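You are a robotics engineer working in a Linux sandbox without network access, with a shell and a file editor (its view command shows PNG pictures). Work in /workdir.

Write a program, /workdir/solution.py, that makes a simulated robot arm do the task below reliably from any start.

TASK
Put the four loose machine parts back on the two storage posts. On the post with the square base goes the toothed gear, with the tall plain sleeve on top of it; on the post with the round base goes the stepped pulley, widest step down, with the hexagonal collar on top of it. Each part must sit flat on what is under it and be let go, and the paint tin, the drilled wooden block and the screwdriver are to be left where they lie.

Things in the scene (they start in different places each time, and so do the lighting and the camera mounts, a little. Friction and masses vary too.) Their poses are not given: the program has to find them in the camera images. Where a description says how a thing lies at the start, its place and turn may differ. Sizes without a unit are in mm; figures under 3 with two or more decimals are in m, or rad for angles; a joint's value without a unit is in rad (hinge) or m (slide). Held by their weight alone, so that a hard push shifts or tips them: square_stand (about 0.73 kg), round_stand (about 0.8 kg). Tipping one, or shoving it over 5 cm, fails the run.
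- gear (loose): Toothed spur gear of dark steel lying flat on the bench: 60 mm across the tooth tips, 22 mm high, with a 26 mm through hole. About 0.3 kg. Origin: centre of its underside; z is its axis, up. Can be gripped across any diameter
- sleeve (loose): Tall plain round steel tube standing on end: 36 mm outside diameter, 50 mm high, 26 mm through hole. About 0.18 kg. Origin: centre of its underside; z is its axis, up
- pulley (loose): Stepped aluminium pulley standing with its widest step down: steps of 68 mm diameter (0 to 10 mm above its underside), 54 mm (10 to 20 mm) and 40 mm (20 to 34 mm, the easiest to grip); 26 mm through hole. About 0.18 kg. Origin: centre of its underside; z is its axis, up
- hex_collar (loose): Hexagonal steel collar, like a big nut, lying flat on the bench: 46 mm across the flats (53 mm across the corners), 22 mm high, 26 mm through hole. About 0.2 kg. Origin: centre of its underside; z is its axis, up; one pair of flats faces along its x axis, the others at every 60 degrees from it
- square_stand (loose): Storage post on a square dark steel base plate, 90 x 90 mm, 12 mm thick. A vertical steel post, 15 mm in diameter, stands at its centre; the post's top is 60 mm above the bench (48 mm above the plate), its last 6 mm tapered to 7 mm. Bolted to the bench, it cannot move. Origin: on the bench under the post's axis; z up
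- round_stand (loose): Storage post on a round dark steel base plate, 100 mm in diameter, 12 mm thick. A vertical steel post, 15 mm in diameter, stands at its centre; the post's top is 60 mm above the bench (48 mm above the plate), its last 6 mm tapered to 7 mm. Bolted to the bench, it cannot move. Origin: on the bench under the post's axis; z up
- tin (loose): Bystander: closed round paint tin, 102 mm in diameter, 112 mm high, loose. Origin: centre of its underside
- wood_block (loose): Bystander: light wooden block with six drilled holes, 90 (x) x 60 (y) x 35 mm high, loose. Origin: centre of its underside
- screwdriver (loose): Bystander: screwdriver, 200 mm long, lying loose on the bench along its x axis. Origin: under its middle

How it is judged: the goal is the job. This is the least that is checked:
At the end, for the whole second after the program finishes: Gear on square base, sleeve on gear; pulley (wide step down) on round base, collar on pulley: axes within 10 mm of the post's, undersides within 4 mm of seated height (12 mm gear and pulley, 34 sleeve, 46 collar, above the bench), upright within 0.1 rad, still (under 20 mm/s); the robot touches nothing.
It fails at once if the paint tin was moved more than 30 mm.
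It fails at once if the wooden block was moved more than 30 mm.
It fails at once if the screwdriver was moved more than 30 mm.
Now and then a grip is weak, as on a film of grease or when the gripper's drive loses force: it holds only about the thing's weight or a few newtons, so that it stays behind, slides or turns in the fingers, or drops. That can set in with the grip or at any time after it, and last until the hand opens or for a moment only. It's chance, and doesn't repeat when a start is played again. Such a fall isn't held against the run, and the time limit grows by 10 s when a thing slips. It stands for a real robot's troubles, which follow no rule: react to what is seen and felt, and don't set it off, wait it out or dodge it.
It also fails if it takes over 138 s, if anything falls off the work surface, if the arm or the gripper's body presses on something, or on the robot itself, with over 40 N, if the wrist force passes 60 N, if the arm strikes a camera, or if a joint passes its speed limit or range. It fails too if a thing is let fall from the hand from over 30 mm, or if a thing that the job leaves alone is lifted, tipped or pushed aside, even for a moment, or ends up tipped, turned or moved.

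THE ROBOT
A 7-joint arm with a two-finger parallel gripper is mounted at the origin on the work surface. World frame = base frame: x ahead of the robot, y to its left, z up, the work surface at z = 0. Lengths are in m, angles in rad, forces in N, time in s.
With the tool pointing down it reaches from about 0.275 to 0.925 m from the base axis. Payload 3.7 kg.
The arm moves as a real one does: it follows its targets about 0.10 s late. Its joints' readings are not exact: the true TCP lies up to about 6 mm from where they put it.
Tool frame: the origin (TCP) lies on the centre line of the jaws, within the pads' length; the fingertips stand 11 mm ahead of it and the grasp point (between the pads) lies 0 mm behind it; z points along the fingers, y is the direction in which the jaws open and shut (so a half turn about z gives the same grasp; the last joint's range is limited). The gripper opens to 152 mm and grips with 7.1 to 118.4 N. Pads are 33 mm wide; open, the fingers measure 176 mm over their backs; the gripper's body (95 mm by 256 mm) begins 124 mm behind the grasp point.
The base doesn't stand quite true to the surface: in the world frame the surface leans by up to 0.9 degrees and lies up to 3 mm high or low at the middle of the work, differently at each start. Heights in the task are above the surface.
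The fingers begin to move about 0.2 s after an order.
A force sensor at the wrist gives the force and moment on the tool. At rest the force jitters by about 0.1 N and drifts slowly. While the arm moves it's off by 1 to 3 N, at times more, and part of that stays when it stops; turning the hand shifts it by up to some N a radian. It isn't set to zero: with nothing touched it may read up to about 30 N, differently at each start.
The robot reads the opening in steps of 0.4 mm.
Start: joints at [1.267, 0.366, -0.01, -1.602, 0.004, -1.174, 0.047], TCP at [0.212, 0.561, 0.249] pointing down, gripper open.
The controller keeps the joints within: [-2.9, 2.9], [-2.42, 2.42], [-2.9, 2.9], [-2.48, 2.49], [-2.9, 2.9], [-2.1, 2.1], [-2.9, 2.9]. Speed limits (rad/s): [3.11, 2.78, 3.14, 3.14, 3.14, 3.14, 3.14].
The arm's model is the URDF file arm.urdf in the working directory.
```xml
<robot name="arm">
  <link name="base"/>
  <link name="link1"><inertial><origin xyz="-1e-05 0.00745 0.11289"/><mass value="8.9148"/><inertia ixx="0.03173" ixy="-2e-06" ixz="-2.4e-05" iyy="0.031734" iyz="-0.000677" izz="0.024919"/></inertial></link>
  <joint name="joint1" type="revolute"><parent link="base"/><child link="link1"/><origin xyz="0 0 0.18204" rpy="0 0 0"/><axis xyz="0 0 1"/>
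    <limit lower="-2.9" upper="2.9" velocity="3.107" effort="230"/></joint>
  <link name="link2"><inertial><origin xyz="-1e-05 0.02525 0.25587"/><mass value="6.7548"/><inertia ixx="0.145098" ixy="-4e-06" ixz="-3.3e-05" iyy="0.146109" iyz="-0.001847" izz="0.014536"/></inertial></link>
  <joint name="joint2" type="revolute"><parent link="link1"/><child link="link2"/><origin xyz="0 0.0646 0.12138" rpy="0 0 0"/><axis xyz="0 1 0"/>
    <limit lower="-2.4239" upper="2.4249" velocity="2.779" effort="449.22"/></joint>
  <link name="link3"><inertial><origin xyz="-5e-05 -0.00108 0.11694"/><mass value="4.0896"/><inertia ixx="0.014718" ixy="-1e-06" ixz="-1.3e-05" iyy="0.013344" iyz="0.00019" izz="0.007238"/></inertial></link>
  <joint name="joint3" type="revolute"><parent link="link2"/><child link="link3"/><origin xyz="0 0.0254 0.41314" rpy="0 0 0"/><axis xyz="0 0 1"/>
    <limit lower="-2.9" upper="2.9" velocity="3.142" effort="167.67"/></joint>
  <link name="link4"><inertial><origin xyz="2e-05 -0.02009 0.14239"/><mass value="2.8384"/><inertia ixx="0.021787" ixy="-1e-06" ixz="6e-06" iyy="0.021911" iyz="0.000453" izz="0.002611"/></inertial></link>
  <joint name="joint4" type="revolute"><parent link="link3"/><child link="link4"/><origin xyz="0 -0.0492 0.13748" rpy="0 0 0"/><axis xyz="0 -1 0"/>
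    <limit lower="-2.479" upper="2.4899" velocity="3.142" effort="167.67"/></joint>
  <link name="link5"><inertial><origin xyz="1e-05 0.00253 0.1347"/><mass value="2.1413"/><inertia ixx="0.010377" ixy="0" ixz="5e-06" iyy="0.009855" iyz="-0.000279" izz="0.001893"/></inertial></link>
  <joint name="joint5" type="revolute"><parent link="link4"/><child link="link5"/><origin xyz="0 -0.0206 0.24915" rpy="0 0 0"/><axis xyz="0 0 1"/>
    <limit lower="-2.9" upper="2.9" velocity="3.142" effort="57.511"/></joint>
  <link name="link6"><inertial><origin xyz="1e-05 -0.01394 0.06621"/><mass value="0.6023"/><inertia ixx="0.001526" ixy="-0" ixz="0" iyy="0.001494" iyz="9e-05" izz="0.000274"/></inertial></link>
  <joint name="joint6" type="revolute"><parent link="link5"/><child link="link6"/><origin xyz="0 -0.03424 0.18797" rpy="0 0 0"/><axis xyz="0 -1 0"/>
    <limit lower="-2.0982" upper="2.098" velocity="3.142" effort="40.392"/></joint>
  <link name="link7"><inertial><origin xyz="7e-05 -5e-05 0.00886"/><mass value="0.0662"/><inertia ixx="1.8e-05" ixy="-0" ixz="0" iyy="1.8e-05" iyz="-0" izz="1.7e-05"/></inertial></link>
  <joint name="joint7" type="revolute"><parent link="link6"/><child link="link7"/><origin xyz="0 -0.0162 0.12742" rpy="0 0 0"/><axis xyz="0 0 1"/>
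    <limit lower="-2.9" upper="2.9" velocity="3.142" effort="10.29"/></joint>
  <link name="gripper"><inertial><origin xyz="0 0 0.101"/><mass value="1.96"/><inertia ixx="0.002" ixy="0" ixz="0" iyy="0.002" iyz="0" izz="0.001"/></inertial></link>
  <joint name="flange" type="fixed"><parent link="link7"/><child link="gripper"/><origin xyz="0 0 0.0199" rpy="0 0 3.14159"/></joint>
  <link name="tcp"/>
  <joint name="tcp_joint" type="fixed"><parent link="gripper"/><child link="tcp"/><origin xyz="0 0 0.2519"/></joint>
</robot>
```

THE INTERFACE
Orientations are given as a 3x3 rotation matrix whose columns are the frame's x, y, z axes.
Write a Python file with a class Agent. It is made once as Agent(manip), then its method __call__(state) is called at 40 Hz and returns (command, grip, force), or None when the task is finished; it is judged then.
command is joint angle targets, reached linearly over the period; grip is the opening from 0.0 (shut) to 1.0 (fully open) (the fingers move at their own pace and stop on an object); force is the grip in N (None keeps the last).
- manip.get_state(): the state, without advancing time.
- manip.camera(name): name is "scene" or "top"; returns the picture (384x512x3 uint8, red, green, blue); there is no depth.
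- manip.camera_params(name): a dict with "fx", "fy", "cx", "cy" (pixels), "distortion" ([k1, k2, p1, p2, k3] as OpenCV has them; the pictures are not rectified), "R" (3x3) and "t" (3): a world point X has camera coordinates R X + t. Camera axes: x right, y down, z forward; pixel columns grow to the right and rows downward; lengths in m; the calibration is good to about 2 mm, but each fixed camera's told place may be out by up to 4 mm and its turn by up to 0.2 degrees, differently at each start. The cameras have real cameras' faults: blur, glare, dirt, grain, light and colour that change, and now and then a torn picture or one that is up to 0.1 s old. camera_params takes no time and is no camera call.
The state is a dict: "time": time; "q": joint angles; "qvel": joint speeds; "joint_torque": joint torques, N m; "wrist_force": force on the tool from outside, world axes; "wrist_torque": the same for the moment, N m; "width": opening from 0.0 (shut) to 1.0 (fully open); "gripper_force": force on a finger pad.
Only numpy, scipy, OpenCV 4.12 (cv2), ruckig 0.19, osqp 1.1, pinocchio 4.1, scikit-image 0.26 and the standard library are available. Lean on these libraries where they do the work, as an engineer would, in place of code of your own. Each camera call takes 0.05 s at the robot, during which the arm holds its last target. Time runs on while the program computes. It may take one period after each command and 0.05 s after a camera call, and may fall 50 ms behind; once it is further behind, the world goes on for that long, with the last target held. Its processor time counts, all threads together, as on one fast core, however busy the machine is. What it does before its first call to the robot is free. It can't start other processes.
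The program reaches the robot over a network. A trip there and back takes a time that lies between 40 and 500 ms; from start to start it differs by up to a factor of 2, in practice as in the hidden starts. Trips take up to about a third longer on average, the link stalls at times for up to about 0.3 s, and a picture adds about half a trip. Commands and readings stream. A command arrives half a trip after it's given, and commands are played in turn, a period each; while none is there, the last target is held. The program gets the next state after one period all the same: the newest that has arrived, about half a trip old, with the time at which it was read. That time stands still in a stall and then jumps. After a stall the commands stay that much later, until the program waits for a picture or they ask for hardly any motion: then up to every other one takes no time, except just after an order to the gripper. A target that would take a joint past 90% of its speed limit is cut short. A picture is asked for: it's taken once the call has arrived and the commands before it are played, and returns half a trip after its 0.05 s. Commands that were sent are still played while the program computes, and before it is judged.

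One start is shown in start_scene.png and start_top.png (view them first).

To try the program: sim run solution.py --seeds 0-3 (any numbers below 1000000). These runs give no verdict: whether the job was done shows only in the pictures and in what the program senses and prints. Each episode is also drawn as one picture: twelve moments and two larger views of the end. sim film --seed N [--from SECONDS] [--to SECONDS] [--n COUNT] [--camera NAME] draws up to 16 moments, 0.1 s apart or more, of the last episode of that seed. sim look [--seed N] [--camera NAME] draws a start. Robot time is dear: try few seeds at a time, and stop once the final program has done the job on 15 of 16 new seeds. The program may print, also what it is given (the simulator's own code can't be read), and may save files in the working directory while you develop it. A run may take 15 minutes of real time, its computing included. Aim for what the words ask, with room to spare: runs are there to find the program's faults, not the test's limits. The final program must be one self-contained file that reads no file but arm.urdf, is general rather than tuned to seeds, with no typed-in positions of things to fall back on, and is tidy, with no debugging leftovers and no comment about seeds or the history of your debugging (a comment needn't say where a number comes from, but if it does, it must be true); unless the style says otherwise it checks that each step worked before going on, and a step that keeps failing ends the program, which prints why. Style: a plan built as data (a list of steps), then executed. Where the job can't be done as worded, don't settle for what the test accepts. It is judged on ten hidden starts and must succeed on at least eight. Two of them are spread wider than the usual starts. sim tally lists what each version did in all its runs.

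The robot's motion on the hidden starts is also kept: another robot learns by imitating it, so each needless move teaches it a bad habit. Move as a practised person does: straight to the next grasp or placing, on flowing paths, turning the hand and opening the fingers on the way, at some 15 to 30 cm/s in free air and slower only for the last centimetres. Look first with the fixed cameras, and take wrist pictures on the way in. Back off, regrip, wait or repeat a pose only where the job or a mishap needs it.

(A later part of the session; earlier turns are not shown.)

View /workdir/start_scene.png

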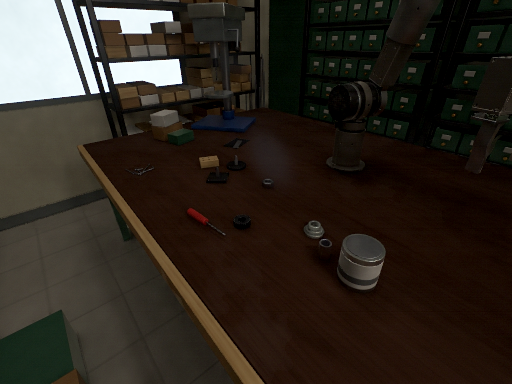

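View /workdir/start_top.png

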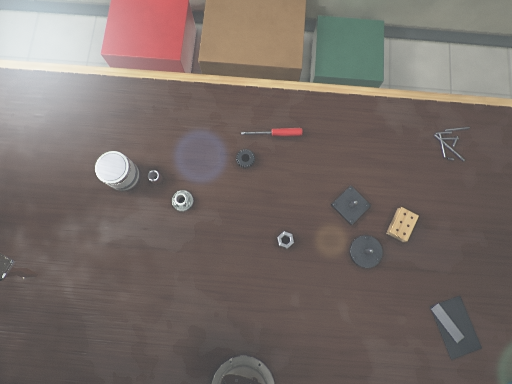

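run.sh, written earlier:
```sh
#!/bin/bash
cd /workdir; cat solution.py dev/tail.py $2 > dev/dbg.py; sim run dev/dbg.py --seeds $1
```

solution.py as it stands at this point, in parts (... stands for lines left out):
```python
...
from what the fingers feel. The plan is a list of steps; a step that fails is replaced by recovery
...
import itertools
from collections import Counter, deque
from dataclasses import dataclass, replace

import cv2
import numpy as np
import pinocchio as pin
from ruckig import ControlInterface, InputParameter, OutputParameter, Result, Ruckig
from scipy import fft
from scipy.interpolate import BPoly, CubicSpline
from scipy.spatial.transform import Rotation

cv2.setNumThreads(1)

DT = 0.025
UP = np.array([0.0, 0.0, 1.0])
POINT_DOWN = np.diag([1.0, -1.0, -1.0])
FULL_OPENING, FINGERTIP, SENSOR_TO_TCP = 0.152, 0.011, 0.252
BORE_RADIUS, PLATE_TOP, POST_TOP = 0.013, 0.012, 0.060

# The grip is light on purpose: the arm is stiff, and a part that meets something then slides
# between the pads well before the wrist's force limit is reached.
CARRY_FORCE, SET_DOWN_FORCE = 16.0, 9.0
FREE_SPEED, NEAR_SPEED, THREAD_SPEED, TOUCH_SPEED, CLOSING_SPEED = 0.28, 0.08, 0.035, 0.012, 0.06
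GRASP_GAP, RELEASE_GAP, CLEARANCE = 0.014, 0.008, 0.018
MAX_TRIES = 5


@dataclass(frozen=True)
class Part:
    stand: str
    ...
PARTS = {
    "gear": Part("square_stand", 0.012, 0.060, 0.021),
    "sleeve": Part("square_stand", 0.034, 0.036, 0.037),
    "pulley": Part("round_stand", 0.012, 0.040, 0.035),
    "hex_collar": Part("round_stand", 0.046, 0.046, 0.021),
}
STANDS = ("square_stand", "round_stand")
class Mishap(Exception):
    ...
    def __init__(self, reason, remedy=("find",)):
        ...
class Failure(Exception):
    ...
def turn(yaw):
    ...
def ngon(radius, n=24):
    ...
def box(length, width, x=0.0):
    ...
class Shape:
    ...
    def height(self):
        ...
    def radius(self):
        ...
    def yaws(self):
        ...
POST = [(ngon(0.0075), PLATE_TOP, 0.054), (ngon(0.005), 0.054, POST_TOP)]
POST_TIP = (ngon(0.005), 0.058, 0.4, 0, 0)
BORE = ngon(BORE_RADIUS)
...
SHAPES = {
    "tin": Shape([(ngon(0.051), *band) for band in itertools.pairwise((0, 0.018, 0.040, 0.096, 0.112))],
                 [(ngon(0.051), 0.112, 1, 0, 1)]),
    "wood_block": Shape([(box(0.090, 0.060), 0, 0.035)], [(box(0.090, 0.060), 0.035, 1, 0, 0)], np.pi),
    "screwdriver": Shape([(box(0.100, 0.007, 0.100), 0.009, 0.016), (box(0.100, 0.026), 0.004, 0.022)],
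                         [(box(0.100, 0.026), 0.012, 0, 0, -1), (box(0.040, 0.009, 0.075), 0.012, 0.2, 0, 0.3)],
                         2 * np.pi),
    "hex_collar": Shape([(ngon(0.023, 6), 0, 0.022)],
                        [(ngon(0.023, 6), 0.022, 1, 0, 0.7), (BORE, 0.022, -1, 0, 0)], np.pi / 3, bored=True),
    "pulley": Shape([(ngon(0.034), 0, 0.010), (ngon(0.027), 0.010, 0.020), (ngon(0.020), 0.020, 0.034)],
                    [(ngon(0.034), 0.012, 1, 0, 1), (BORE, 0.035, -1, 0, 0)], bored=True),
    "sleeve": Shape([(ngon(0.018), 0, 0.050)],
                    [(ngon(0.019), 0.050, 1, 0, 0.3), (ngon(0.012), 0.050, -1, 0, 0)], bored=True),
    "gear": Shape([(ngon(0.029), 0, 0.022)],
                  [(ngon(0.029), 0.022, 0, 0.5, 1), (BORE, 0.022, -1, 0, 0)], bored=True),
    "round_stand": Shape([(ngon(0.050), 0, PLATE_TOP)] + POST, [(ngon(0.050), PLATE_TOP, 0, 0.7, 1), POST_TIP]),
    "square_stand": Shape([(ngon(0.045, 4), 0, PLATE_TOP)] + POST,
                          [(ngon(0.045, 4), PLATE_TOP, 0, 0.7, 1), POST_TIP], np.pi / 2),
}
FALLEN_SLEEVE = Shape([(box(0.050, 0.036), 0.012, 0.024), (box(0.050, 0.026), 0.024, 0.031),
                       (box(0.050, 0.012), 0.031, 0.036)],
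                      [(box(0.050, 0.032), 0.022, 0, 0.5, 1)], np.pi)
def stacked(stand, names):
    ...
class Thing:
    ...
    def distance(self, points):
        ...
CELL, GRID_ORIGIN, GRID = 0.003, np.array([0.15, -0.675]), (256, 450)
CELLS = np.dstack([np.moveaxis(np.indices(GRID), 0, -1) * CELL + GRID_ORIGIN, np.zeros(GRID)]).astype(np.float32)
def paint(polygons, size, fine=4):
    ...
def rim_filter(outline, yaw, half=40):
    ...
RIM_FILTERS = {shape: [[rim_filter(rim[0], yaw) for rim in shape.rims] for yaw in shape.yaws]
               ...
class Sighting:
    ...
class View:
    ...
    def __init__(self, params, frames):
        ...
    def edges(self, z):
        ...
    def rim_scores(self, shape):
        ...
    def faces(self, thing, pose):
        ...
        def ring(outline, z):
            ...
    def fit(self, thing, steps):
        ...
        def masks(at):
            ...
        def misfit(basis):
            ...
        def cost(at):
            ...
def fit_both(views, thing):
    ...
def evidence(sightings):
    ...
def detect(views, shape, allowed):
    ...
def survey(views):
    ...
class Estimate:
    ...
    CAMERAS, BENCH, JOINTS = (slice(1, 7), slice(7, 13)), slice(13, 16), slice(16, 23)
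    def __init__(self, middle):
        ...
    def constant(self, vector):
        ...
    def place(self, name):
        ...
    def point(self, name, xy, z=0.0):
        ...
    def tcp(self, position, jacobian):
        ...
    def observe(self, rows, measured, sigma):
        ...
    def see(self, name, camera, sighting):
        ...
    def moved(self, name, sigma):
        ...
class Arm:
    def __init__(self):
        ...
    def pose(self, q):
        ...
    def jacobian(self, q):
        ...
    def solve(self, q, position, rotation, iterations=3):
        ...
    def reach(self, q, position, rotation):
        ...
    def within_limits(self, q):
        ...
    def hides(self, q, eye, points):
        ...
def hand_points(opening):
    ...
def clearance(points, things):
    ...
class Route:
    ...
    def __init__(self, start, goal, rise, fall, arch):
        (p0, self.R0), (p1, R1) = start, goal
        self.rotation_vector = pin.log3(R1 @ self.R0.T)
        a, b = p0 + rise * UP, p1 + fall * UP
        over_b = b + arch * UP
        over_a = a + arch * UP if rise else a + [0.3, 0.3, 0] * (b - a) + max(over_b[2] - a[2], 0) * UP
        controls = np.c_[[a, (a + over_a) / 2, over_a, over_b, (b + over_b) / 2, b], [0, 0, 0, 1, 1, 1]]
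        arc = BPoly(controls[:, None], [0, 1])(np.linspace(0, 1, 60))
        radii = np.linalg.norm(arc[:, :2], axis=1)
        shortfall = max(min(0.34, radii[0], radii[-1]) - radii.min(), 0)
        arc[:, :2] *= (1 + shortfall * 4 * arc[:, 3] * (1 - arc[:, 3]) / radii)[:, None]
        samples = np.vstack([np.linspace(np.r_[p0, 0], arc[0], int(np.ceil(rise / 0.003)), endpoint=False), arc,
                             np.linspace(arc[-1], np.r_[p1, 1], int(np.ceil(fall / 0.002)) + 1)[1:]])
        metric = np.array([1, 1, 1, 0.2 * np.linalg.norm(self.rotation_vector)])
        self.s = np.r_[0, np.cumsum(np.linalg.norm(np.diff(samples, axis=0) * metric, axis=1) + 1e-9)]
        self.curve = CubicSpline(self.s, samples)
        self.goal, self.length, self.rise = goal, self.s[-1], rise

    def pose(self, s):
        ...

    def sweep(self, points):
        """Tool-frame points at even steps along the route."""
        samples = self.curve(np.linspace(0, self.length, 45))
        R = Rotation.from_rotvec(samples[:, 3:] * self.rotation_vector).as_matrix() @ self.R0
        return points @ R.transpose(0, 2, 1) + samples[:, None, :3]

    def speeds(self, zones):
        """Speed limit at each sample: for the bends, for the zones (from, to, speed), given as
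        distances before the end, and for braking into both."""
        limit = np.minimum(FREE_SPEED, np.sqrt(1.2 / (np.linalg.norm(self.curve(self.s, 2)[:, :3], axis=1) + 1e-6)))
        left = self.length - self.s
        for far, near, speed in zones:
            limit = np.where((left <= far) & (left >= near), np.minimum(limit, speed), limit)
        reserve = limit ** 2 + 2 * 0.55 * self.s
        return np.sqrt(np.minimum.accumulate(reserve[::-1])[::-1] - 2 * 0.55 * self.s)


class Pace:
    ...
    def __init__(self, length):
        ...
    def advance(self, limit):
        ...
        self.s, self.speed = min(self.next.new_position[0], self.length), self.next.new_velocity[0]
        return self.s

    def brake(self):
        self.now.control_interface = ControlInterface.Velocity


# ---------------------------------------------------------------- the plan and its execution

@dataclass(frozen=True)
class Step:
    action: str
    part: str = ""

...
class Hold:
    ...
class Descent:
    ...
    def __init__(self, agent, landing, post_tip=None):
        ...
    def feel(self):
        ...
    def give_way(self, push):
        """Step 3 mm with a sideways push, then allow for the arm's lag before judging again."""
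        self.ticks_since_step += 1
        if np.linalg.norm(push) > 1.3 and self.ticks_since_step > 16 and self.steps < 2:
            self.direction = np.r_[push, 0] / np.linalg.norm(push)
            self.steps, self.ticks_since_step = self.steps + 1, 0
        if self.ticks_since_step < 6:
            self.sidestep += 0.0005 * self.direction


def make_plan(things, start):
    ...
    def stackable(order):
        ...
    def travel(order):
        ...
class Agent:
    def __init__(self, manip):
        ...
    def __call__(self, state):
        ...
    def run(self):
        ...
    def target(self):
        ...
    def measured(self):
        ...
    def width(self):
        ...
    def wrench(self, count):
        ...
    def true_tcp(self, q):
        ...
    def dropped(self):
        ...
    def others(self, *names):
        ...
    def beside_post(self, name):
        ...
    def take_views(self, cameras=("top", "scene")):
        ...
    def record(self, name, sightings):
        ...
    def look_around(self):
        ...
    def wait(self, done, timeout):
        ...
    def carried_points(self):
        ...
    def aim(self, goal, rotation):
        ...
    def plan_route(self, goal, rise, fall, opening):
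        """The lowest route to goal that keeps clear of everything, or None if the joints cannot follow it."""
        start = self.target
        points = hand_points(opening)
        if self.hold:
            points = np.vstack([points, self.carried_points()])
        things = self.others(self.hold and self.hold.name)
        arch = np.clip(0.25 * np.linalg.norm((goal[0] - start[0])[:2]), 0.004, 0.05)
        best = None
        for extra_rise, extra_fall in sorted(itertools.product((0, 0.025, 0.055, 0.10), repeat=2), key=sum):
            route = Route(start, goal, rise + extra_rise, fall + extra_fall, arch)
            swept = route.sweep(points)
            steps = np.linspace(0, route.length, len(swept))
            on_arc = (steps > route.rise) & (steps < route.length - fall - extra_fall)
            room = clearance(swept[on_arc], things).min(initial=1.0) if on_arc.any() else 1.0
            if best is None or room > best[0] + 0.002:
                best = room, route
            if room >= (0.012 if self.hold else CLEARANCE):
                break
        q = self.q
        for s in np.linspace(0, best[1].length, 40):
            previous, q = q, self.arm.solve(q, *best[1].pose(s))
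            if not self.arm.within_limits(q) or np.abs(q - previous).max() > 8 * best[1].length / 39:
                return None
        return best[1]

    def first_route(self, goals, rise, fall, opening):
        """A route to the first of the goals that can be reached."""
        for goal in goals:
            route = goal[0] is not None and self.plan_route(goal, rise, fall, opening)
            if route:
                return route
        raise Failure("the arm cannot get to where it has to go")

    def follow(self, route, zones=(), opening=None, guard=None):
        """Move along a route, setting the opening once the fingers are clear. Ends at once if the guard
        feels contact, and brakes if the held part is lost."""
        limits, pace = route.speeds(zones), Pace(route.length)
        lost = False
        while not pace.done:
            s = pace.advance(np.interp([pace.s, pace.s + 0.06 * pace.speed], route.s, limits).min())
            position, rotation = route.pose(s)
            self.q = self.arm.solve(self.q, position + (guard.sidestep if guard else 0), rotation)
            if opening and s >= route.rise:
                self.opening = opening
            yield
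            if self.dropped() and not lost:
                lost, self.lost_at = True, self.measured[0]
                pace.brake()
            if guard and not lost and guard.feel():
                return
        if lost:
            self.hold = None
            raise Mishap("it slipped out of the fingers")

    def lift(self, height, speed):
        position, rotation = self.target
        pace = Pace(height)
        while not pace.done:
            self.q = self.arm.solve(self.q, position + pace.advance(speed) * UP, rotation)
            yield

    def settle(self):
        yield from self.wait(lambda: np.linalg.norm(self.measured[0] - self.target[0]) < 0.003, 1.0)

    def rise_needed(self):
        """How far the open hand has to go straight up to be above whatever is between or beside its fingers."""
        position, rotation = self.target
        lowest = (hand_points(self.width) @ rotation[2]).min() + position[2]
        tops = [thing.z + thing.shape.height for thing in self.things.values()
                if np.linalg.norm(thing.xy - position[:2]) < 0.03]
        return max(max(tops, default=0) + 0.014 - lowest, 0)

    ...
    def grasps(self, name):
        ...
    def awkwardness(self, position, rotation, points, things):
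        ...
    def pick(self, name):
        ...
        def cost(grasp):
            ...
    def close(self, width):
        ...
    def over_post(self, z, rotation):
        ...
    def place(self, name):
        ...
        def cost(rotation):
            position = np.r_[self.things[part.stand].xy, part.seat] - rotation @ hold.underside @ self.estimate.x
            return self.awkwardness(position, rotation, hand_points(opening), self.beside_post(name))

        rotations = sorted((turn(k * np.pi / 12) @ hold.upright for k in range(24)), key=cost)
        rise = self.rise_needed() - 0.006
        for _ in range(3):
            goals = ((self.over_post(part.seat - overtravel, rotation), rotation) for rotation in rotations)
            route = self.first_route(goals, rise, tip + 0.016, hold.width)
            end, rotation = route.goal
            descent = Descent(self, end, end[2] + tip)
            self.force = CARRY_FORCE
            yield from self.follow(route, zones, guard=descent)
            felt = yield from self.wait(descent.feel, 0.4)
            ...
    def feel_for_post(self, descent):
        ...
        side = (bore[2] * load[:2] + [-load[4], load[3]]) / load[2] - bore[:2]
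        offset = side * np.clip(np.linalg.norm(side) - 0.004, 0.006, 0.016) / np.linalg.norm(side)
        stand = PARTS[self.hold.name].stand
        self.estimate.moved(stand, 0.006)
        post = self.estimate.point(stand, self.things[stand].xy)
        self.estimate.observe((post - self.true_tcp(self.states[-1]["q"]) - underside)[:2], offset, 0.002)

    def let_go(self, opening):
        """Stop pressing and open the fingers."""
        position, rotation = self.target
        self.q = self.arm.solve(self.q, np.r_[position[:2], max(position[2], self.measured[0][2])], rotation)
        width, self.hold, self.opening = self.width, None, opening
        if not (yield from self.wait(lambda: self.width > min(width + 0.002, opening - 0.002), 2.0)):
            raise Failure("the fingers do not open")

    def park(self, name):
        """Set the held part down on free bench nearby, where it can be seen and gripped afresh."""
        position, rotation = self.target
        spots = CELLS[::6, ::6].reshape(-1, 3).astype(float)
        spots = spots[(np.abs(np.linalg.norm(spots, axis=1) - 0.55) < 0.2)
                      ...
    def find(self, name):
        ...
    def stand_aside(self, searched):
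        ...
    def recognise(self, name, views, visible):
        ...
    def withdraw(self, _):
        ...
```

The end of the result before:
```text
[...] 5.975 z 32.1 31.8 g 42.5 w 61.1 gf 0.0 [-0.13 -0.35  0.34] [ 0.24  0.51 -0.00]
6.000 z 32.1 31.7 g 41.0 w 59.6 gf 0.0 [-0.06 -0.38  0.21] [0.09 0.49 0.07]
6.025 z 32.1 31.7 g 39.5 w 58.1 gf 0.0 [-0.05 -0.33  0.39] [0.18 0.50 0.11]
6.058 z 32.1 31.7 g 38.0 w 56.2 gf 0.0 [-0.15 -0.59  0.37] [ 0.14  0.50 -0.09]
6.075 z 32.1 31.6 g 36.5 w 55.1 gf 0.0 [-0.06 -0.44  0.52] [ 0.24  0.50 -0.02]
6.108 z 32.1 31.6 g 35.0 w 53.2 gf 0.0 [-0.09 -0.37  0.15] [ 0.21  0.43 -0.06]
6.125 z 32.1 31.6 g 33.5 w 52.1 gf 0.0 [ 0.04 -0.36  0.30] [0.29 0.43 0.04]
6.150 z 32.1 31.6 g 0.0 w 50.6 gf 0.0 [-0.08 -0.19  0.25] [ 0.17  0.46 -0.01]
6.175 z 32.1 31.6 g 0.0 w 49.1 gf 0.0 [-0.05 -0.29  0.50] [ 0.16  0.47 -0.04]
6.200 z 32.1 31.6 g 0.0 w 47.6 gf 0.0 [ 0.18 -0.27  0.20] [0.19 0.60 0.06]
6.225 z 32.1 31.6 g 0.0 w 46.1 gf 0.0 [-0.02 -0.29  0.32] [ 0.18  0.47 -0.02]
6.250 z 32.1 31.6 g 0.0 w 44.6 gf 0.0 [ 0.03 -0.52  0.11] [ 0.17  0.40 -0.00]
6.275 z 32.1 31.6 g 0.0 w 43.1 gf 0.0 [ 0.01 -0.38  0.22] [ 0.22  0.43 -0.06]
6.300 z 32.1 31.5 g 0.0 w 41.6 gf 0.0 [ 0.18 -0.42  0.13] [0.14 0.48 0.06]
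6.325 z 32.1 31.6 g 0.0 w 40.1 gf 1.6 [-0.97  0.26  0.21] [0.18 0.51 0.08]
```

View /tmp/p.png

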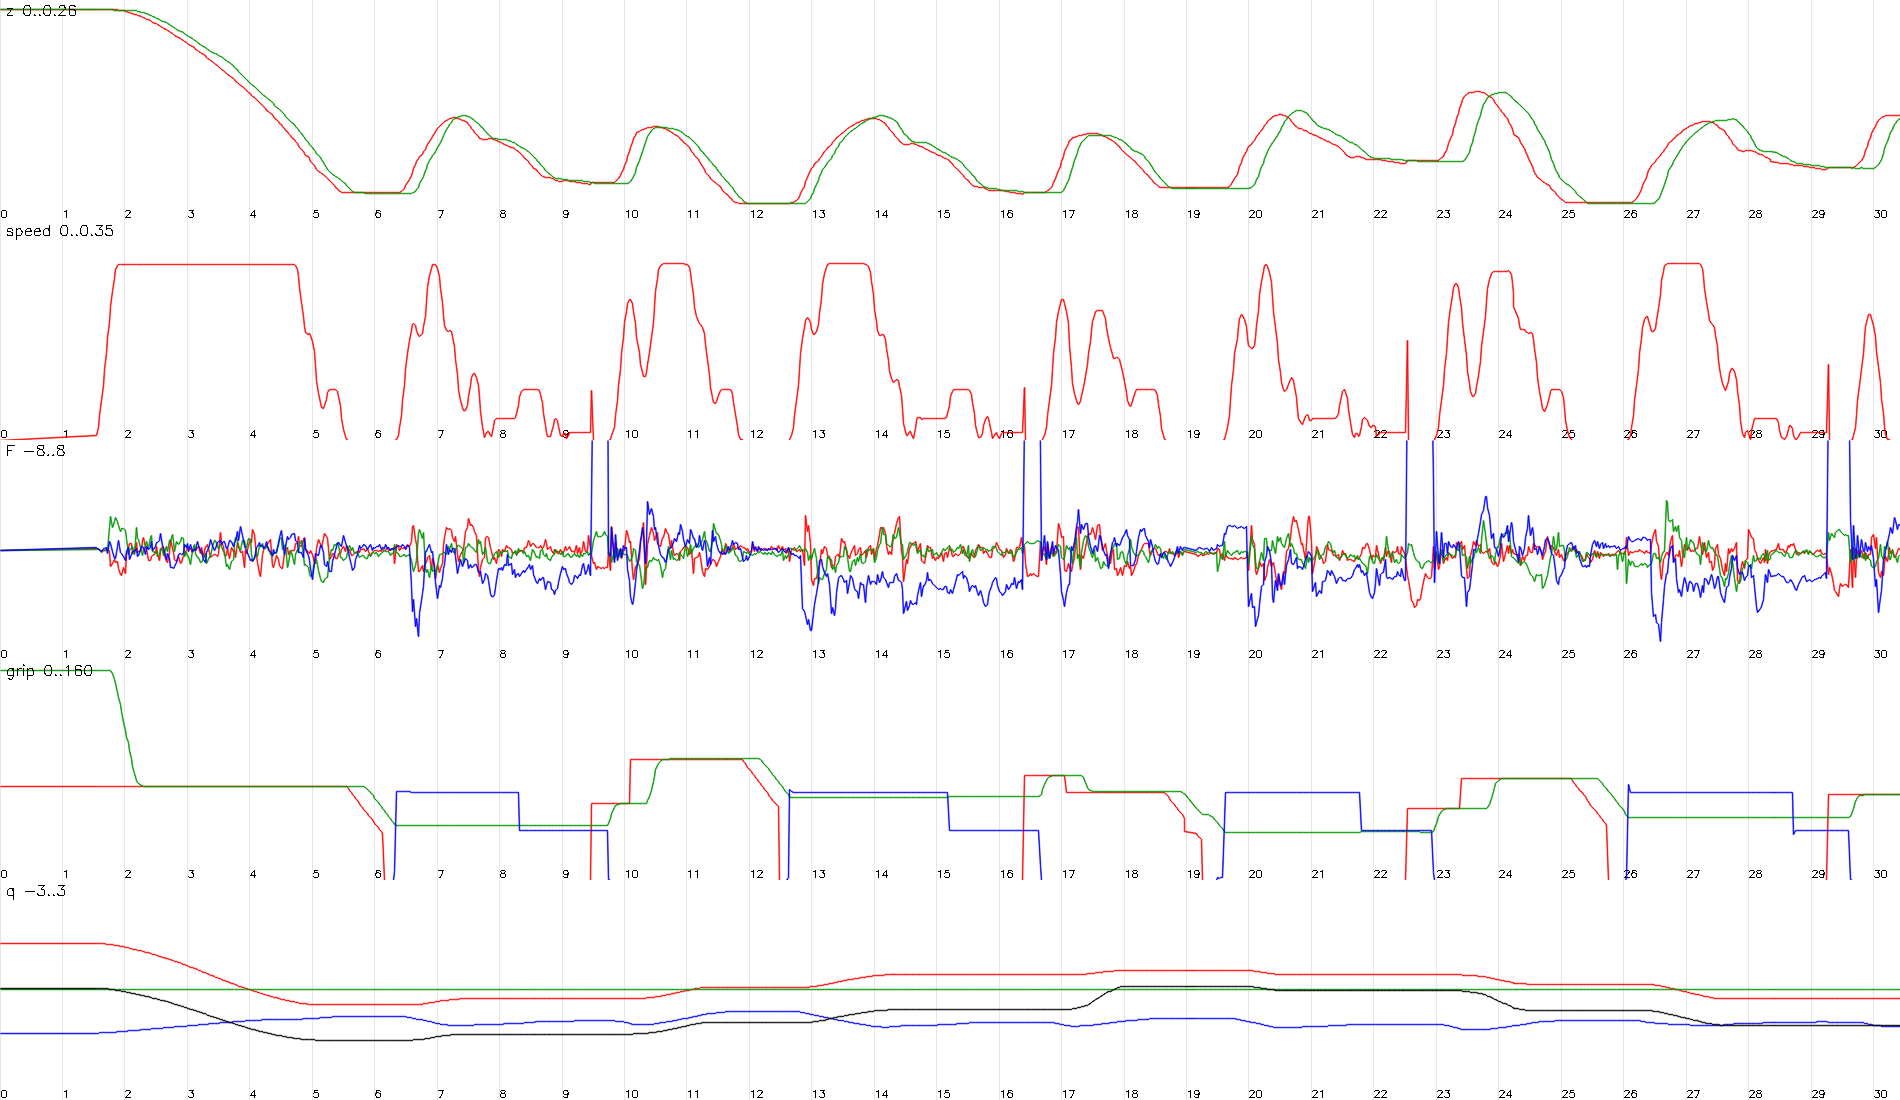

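```bash
cd /workdir; cat > dev/ed.py <<'E'
s=open('/workdir/solution.py').read()
def rep(a,b):
    global s
    assert s.count(a)==1,(s.count(a),a)
    s=s.replace(a,b)
def between(a,b,new):
    global s
    i=s.index(a); j=s.index(b,i) if b else len(s)
    s=s[:i]+new+s[j:]
def save(): open('/workdir/solution.py','w').write(s)
E
cat > /tmp/e.py <<'E'
exec(open('/workdir/dev/ed.py').read())
between("    def speeds(self","# ---------------------------------------------------------------- the plan",'''    def schedule(self, zones):
        """Distance along the route at each tick. The speed rises once and falls once, low enough for the
        bends, and keeps to the zones (from, to, speed), which are given as distances before the end."""
        s = np.linspace(0, self.length, int(self.length / 0.0005) + 3)
        bend = np.linalg.norm(self.curve(s, 2)[:, :3], axis=1)
        limit = np.sqrt(BEND_ACCELERATION / (bend + 1e-6)).clip(0.06, FREE_SPEED)
        crest = np.abs(self.curve(s)[:, 3] - 0.5).argmin()
        limit[:crest] = np.minimum.accumulate(limit[:crest][::-1])[::-1]
        limit[crest:] = np.minimum.accumulate(limit[crest:])
        for far, near, speed in zones:
            inside = (self.length - s <= far) & (self.length - s >= near)
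            limit[inside] = np.minimum(limit[inside], speed)
        limit[[0, -1]] = 0
        gained = 2 * ACCELERATION * s
        squared = np.minimum.accumulate(limit ** 2 - gained) + gained
        speed = np.sqrt((np.minimum.accumulate((squared + gained)[::-1])[::-1] - gained).clip(0))
        times = np.r_[0, np.cumsum(2 * np.diff(s) / (speed[1:] + speed[:-1]))]
        ticks = np.arange(-3 * DT, times[-1] + 4 * DT, DT)
        return gaussian_filter1d(np.interp(ticks, times, s), 1.8, mode="nearest", radius=3)


''')
rep("from ruckig import ControlInterface, InputParameter, OutputParameter, Result, Ruckig\n","from ruckig import InputParameter, Ruckig, Trajectory\n")
rep("from scipy.spatial","from scipy.ndimage import gaussian_filter1d\nfrom scipy.spatial")
rep("GRASP_GAP, RELEASE_GAP,","ACCELERATION, BEND_ACCELERATION = 0.7, 1.6\nGRASP_GAP, RELEASE_GAP,")
between("    def follow(self","    def settle",'''    def follow(self, route, zones=(), opening=None, guard=None):
        """Move along a route, setting the opening once the fingers are clear. Ends at once if the guard
        feels contact, and brakes if the held part is lost."""
        schedule = route.schedule(zones)
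        tick, rate = 0.0, 1.0
        while tick < len(schedule) - 1 and rate > 0:
            tick += rate
            s = np.interp(tick, np.arange(len(schedule)), schedule)
            position, rotation = route.pose(s)
            self.q = self.arm.solve(self.q, position + (guard.sidestep if guard else 0), rotation)
            if opening and s >= route.rise:
                self.opening = opening
            yield
            if rate == 1 and self.dropped():
                self.lost_at = self.measured[0]
            if rate < 1 or self.dropped():
                rate -= DT / 0.3
            elif guard and guard.feel():
                return
        if rate < 1:
            self.hold = None
            raise Mishap("it slipped out of the fingers")

    def lift(self, height, speed):
        position, rotation = self.target
        move, trajectory = InputParameter(1), Trajectory(1)
        move.target_position, move.max_velocity = [height], [speed]
        move.max_acceleration, move.max_jerk = [ACCELERATION], [10.0]
        Ruckig(1).calculate(move, trajectory)
        for t in np.arange(DT, trajectory.duration + DT, DT):
            self.q = self.arm.solve(self.q, position + trajectory.at_time(t)[0][0] * UP, rotation)
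            yield

''')
between("    def let_go","    def park",'''    def let_go(self, opening):
        """Open the fingers, and meanwhile stop pressing down."""
        width, self.hold, self.opening = self.width, None, opening
        yield from self.lift(np.clip(self.measured[0][2] - self.target[0][2], 0, 0.008), NEAR_SPEED)
        if not (yield from self.wait(lambda: self.width > min(width + 0.002, opening - 0.002), 2.0)):
            raise Failure("the fingers do not open")

''')
between("        things = self.others(self.hold and","        q = self.q\n",'''        # What is under the hand at either end is passed closely by design; the rest gets a wider berth.
        things = self.others(self.hold and self.hold.name)
        berths = [0.010 if min(np.linalg.norm(thing.xy - end[0][:2]) for end in (start, goal)) < 0.03 else CLEARANCE
                  for thing in things]
        arch = np.clip(0.25 * np.linalg.norm((goal[0] - start[0])[:2]), 0.004, 0.06)
        best = None
        for extra_rise, extra_fall in sorted(itertools.product((0, 0.012, 0.03, 0.06, 0.10), repeat=2), key=sum):
            route = Route(start, goal, rise + extra_rise, fall + extra_fall, arch)
            swept = route.sweep(points)
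            spare = min(thing.distance(swept).min() - berth for thing, berth in zip(things, berths))
            if best is None or spare > best[0] + 0.002:
                best = spare, route
            if spare >= 0:
                break
''')
rep('''        """Tool-frame points at even steps along the route."""
        samples = self.curve(np.linspace(0, self.length, 45))''','''        """Tool-frame points at even steps along the arc."""
        samples = self.curve(np.linspace(self.rise, self.length - self.fall, 30))''')
rep("self.goal, self.length, self.rise = goal, self.s[-1], rise","self.goal, self.length, self.rise, self.fall = goal, s[-1], rise, fall")
rep("        self.s = np.r_[0, np.cumsum(np.linalg.norm(np.diff(samples","        s = np.r_[0, np.cumsum(np.linalg.norm(np.diff(samples")
rep("CubicSpline(self.s, samples)","CubicSpline(s, samples)")
rep("np.linalg.norm(push) > 1.3","np.linalg.norm(push) > 2.2")
rep("felt = yield from self.wait(descent.feel, 0.4)","""yield from self.wait(lambda: descent.feel() or self.measured[0][2] < end[2] + 0.0007, 0.8)
            felt = descent.contact is not None""")
save()
E
python3 /tmp/e.py; time dev/run.sh 4-11
```

```text
seed 4: ran (36.71 s, 0.82 s of it while the program computed)
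  peaks (forces smoothed over 0.04 s; joint_speed as a share of its limit): {'wrist_N': 18.97, 'joint_speed': 0.21}
  printed:
    id 03841446
    5.2 gear w 60.7 touch 2.1 pred 0.6
       9.6 seat 3.3 side [0. 0.] contact [-1.3  1.7 18.6]
    13.9 pulley w 39.7 touch 0.0 pred -0.2
       17.2 seat 0.3 side [0. 0.] contact [-0.3  0.6  5.2]
    20.5 hex_collar w 45.7 touch -1.1 pred 0.1
       22.9 seat 0.2 side [0. 0.] contact [-1.8  0.8 12.8]
    27.4 sleeve w 34.9 touch 0.0 pred 0.2
       31.4 seat 7.1 side [0. 0.] contact [-0.4  0.5 19.7]
    31.8 s, place sleeve: it was not felt to sit at its height
    recognise sleeve [np.float64(0.66), np.float64(1.17), np.float64(4.48), np.float64(3.75), np.float64(5.34), np.float64(5.22)] [ 0.81660002 -0.58476463] True
    34.1 found sleeve True [ 0.397 -0.311] 0.034 False
    All four parts are on their posts.
seed 5: ran (39.23 s, 0.97 s of it while the program computed)
  peaks (forces smoothed over 0.04 s; joint_speed as a share of its limit): {'wrist_N': 18.48, 'joint_speed': 0.2}
  printed:
    id 06131387
    4.9 gear w 59.6 touch -2.4 pred -0.5
    5.6 s, place gear: it slipped out of the fingers
    recognise gear [np.float64(3.09), np.float64(1.69), np.float64(4.35), np.float64(2.82), np.float64(4.38), np.float64(2.5)] [0.50741394 0.37740097] False
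    9.0 found gear False [0.508 0.377] 0.0 False
    13.3 gear w 60.7 touch -3.2 pred 0.1
       17.6 seat -1.4 side [0. 0.] contact [0.2 0.1 6.6]
    21.5 pulley w 39.7 touch 1.9 pred 0.2
       24.6 seat -0.5 side [0. 0.] contact [-0.9  0.5  8.6]
    27.6 sleeve w 35.6 touch -1.1 pred -0.3
       30.5 seat -1.2 side [0. 0.] contact [ 0.3  1.6 10.6]
    33.9 hex_collar w 45.7 touch 0.0 pred -0.2
       36.7 seat 0.9 side [0. 0.] contact [-2.   0.7 14.2]
    All four parts are on their posts.
seed 6: ran (29.44 s, 1.02 s of it while the program computed)
  peaks (forces smoothed over 0.04 s; joint_speed as a share of its limit): {'wrist_N': 20.42, 'joint_speed': 0.21}
  printed:
    id 01241264
    5.4 gear w 60.0 touch -2.6 pred -0.3
       8.0 seat 0.4 side [0. 0.] contact [-1.4 -0.3  9.9]
    11.1 pulley w 39.4 touch 2.1 pred -0.4
       14.4 seat -0.1 side [0. 0.] contact [-1.5  0.8  9.8]
    17.2 hex_collar w 46.1 touch 0.0 pred 0.3
       19.6 seat 0.2 side [0. 0.] contact [-0.7  2.2 14.4]
    23.0 sleeve w 36.4 touch -2.9 pred -0.3
       26.7 seat 2.0 side [0. 0.] contact [-1.4  0.1 12.2]
    All four parts are on their posts.
seed 7: ran (38.89 s, 0.41 s of it while the program computed)
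  peaks (forces smoothed over 0.04 s; joint_speed as a share of its limit): {'wrist_N': 18.38, 'joint_speed': 0.23}
  printed:
    id 04292407
    5.0 pulley w 39.4 touch 0.0 pred -0.6
    5.7 s, place pulley: it slipped out of the fingers
    6.3 found pulley False [0.598 0.111] 0.0 False
    8.5 pulley w 38.6 touch -1.3 pred -0.6
       11.6 seat 0.1 side [0. 0.] contact [-1.5 -0.2 20.5]
    16.1 gear w 60.3 touch 0.0 pred -0.1
    17.0 s, place gear: it slipped out of the fingers
    17.5 found gear False [ 0.583 -0.181] 0.0 False
    20.0 gear w 60.0 touch -3.7 pred 0.4
       23.0 seat -1.3 side [0. 0.] contact [-0.   0.2  4. ]
    26.5 hex_collar w 45.7 touch 1.5 pred -0.3
       29.3 seat 1.1 side [0. 0.] contact [-1.3 -0.4 10.1]
    32.2 sleeve w 35.6 touch 0.0 pred -0.2
       36.4 seat -3.7 side [0. 0.] contact [-1.4  0.5  9.9]
    All four parts are on their posts.
seed 8: ran (36.12 s, 1.11 s of it while the program computed)
  peaks (forces smoothed over 0.04 s; joint_speed as a share of its limit): {'wrist_N': 17.83, 'joint_speed': 0.27}
  printed:
    id 02404397
    5.4 pulley w 39.4 touch -3.0 pred 0.0
       10.0 seat -1.7 side [0. 0.] contact [-0.7  0.   3.8]
    13.2 hex_collar w 45.7 touch 0.0 pred 0.1
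       15.7 seat -1.5 side [0. 0.] contact [-0.9  1.4  9.5]
    19.2 gear w 60.7 touch 0.0 pred -0.4
       22.3 seat 6.1 side [0. 0.] contact [-0.2 -1.4  9.9]
    22.8 s, place gear: it was not felt to sit at its height
    recognise gear [np.float64(0.37), np.float64(0.9), np.float64(4.36), np.float64(2.93), np.float64(4.46), np.float64(4.87)] [ 0.21003517 -0.64015085] False
    25.1 found gear True [0.366 0.259] 0.012 False
    30.4 sleeve w 34.5 touch -2.0 pred 0.0
       33.5 seat 1.1 side [0. 0.] contact [-2.3  0.5 17.7]
    All four parts are on their posts.
seed 9: ran (27.66 s, 0.62 s of it while the program computed)
  peaks (forces smoothed over 0.04 s; joint_speed as a share of its limit): {'wrist_N': 17.64, 'joint_speed': 0.31}
  printed:
    id 02897058
    5.5 pulley w 38.2 touch -2.2 pred -0.4
       8.6 seat -0.8 side [0. 0.] contact [-2.   0.3 16.2]
    11.6 hex_collar w 45.7 touch 3.0 pred -0.6
       13.6 seat 0.5 side [0. 0.] contact [-1.1  0.6  5.1]
    16.9 gear w 60.7 touch 1.9 pred -0.2
       19.8 seat 0.4 side [0. 0.] contact [-0.1  0.7  4.9]
    22.9 sleeve w 36.4 touch 1.3 pred -0.1
       25.2 seat 0.9 side [0. 0.] contact [-1.   0.2  6.2]
    All four parts are on their posts.
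seed 10: ran (27.67 s, 0.77 s of it while the program computed)
  peaks (forces smoothed over 0.04 s; joint_speed as a share of its limit): {'wrist_N': 17.16, 'joint_speed': 0.16}
  printed:
    id 02218787
    5.0 gear w 60.0 touch -2.2 pred -0.6
       7.9 seat -0.0 side [0. 0.] contact [-0.6  0.1  8.4]
    11.4 sleeve w 36.0 touch 0.0 pred 0.1
       14.4 seat 0.4 side [0. 0.] contact [-1.   0.   6.1]
    17.2 pulley w 39.4 touch 0.0 pred -0.4
       20.3 seat 0.3 side [0. 0.] contact [-0.5  1.2  9.2]
    23.2 hex_collar w 45.7 touch 0.0 pred 0.4
       25.3 seat 0.6 side [0. 0.] contact [-1.   1.3 10.6]
    All four parts are on their posts.
seed 11: ran (29.26 s, 0.47 s of it while the program computed)
  peaks (forces smoothed over 0.04 s; joint_speed as a share of its limit): {'wrist_N': 19.37, 'joint_speed': 0.23}
  printed:
    id 01812165
    6.4 gear w 60.7 touch 0.0 pred -0.0
       9.3 seat 0.3 side [0. 0.] contact [-0.6  0.7  6.5]
    12.2 pulley w 38.6 touch None pred 0.7
       15.3 seat 3.5 side [0. 0.] contact [-2.3  0.7 15.9]
    18.2 hex_collar w 45.7 touch 0.0 pred -0.2
       20.6 seat -0.2 side [0. 0.] contact [-3.5  1.7 14. ]
    23.4 sleeve w 36.4 touch 2.5 pred -0.0
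       26.9 seat -0.7 side [0. 0.] contact [-1.2  0.7 11.2]
    All four parts are on their posts.
seed 4 drawn, picture: /workdir/pics/film_38_4.png
seed 5 drawn, picture: /workdir/pics/film_38_5.png
seed 6 drawn, picture: /workdir/pics/film_38_6.png
seed 7 drawn, picture: /workdir/pics/film_38_7.png
seed 8 drawn, picture: /workdir/pics/film_38_8.png
seed 9 drawn, picture: /workdir/pics/film_38_9.png
seed 10 drawn, picture: /workdir/pics/film_38_10.png
seed 11 drawn, picture: /workdir/pics/film_38_11.png
8 run

real	4m31.173s
user	0m0.079s
sys	0m0.037s
```

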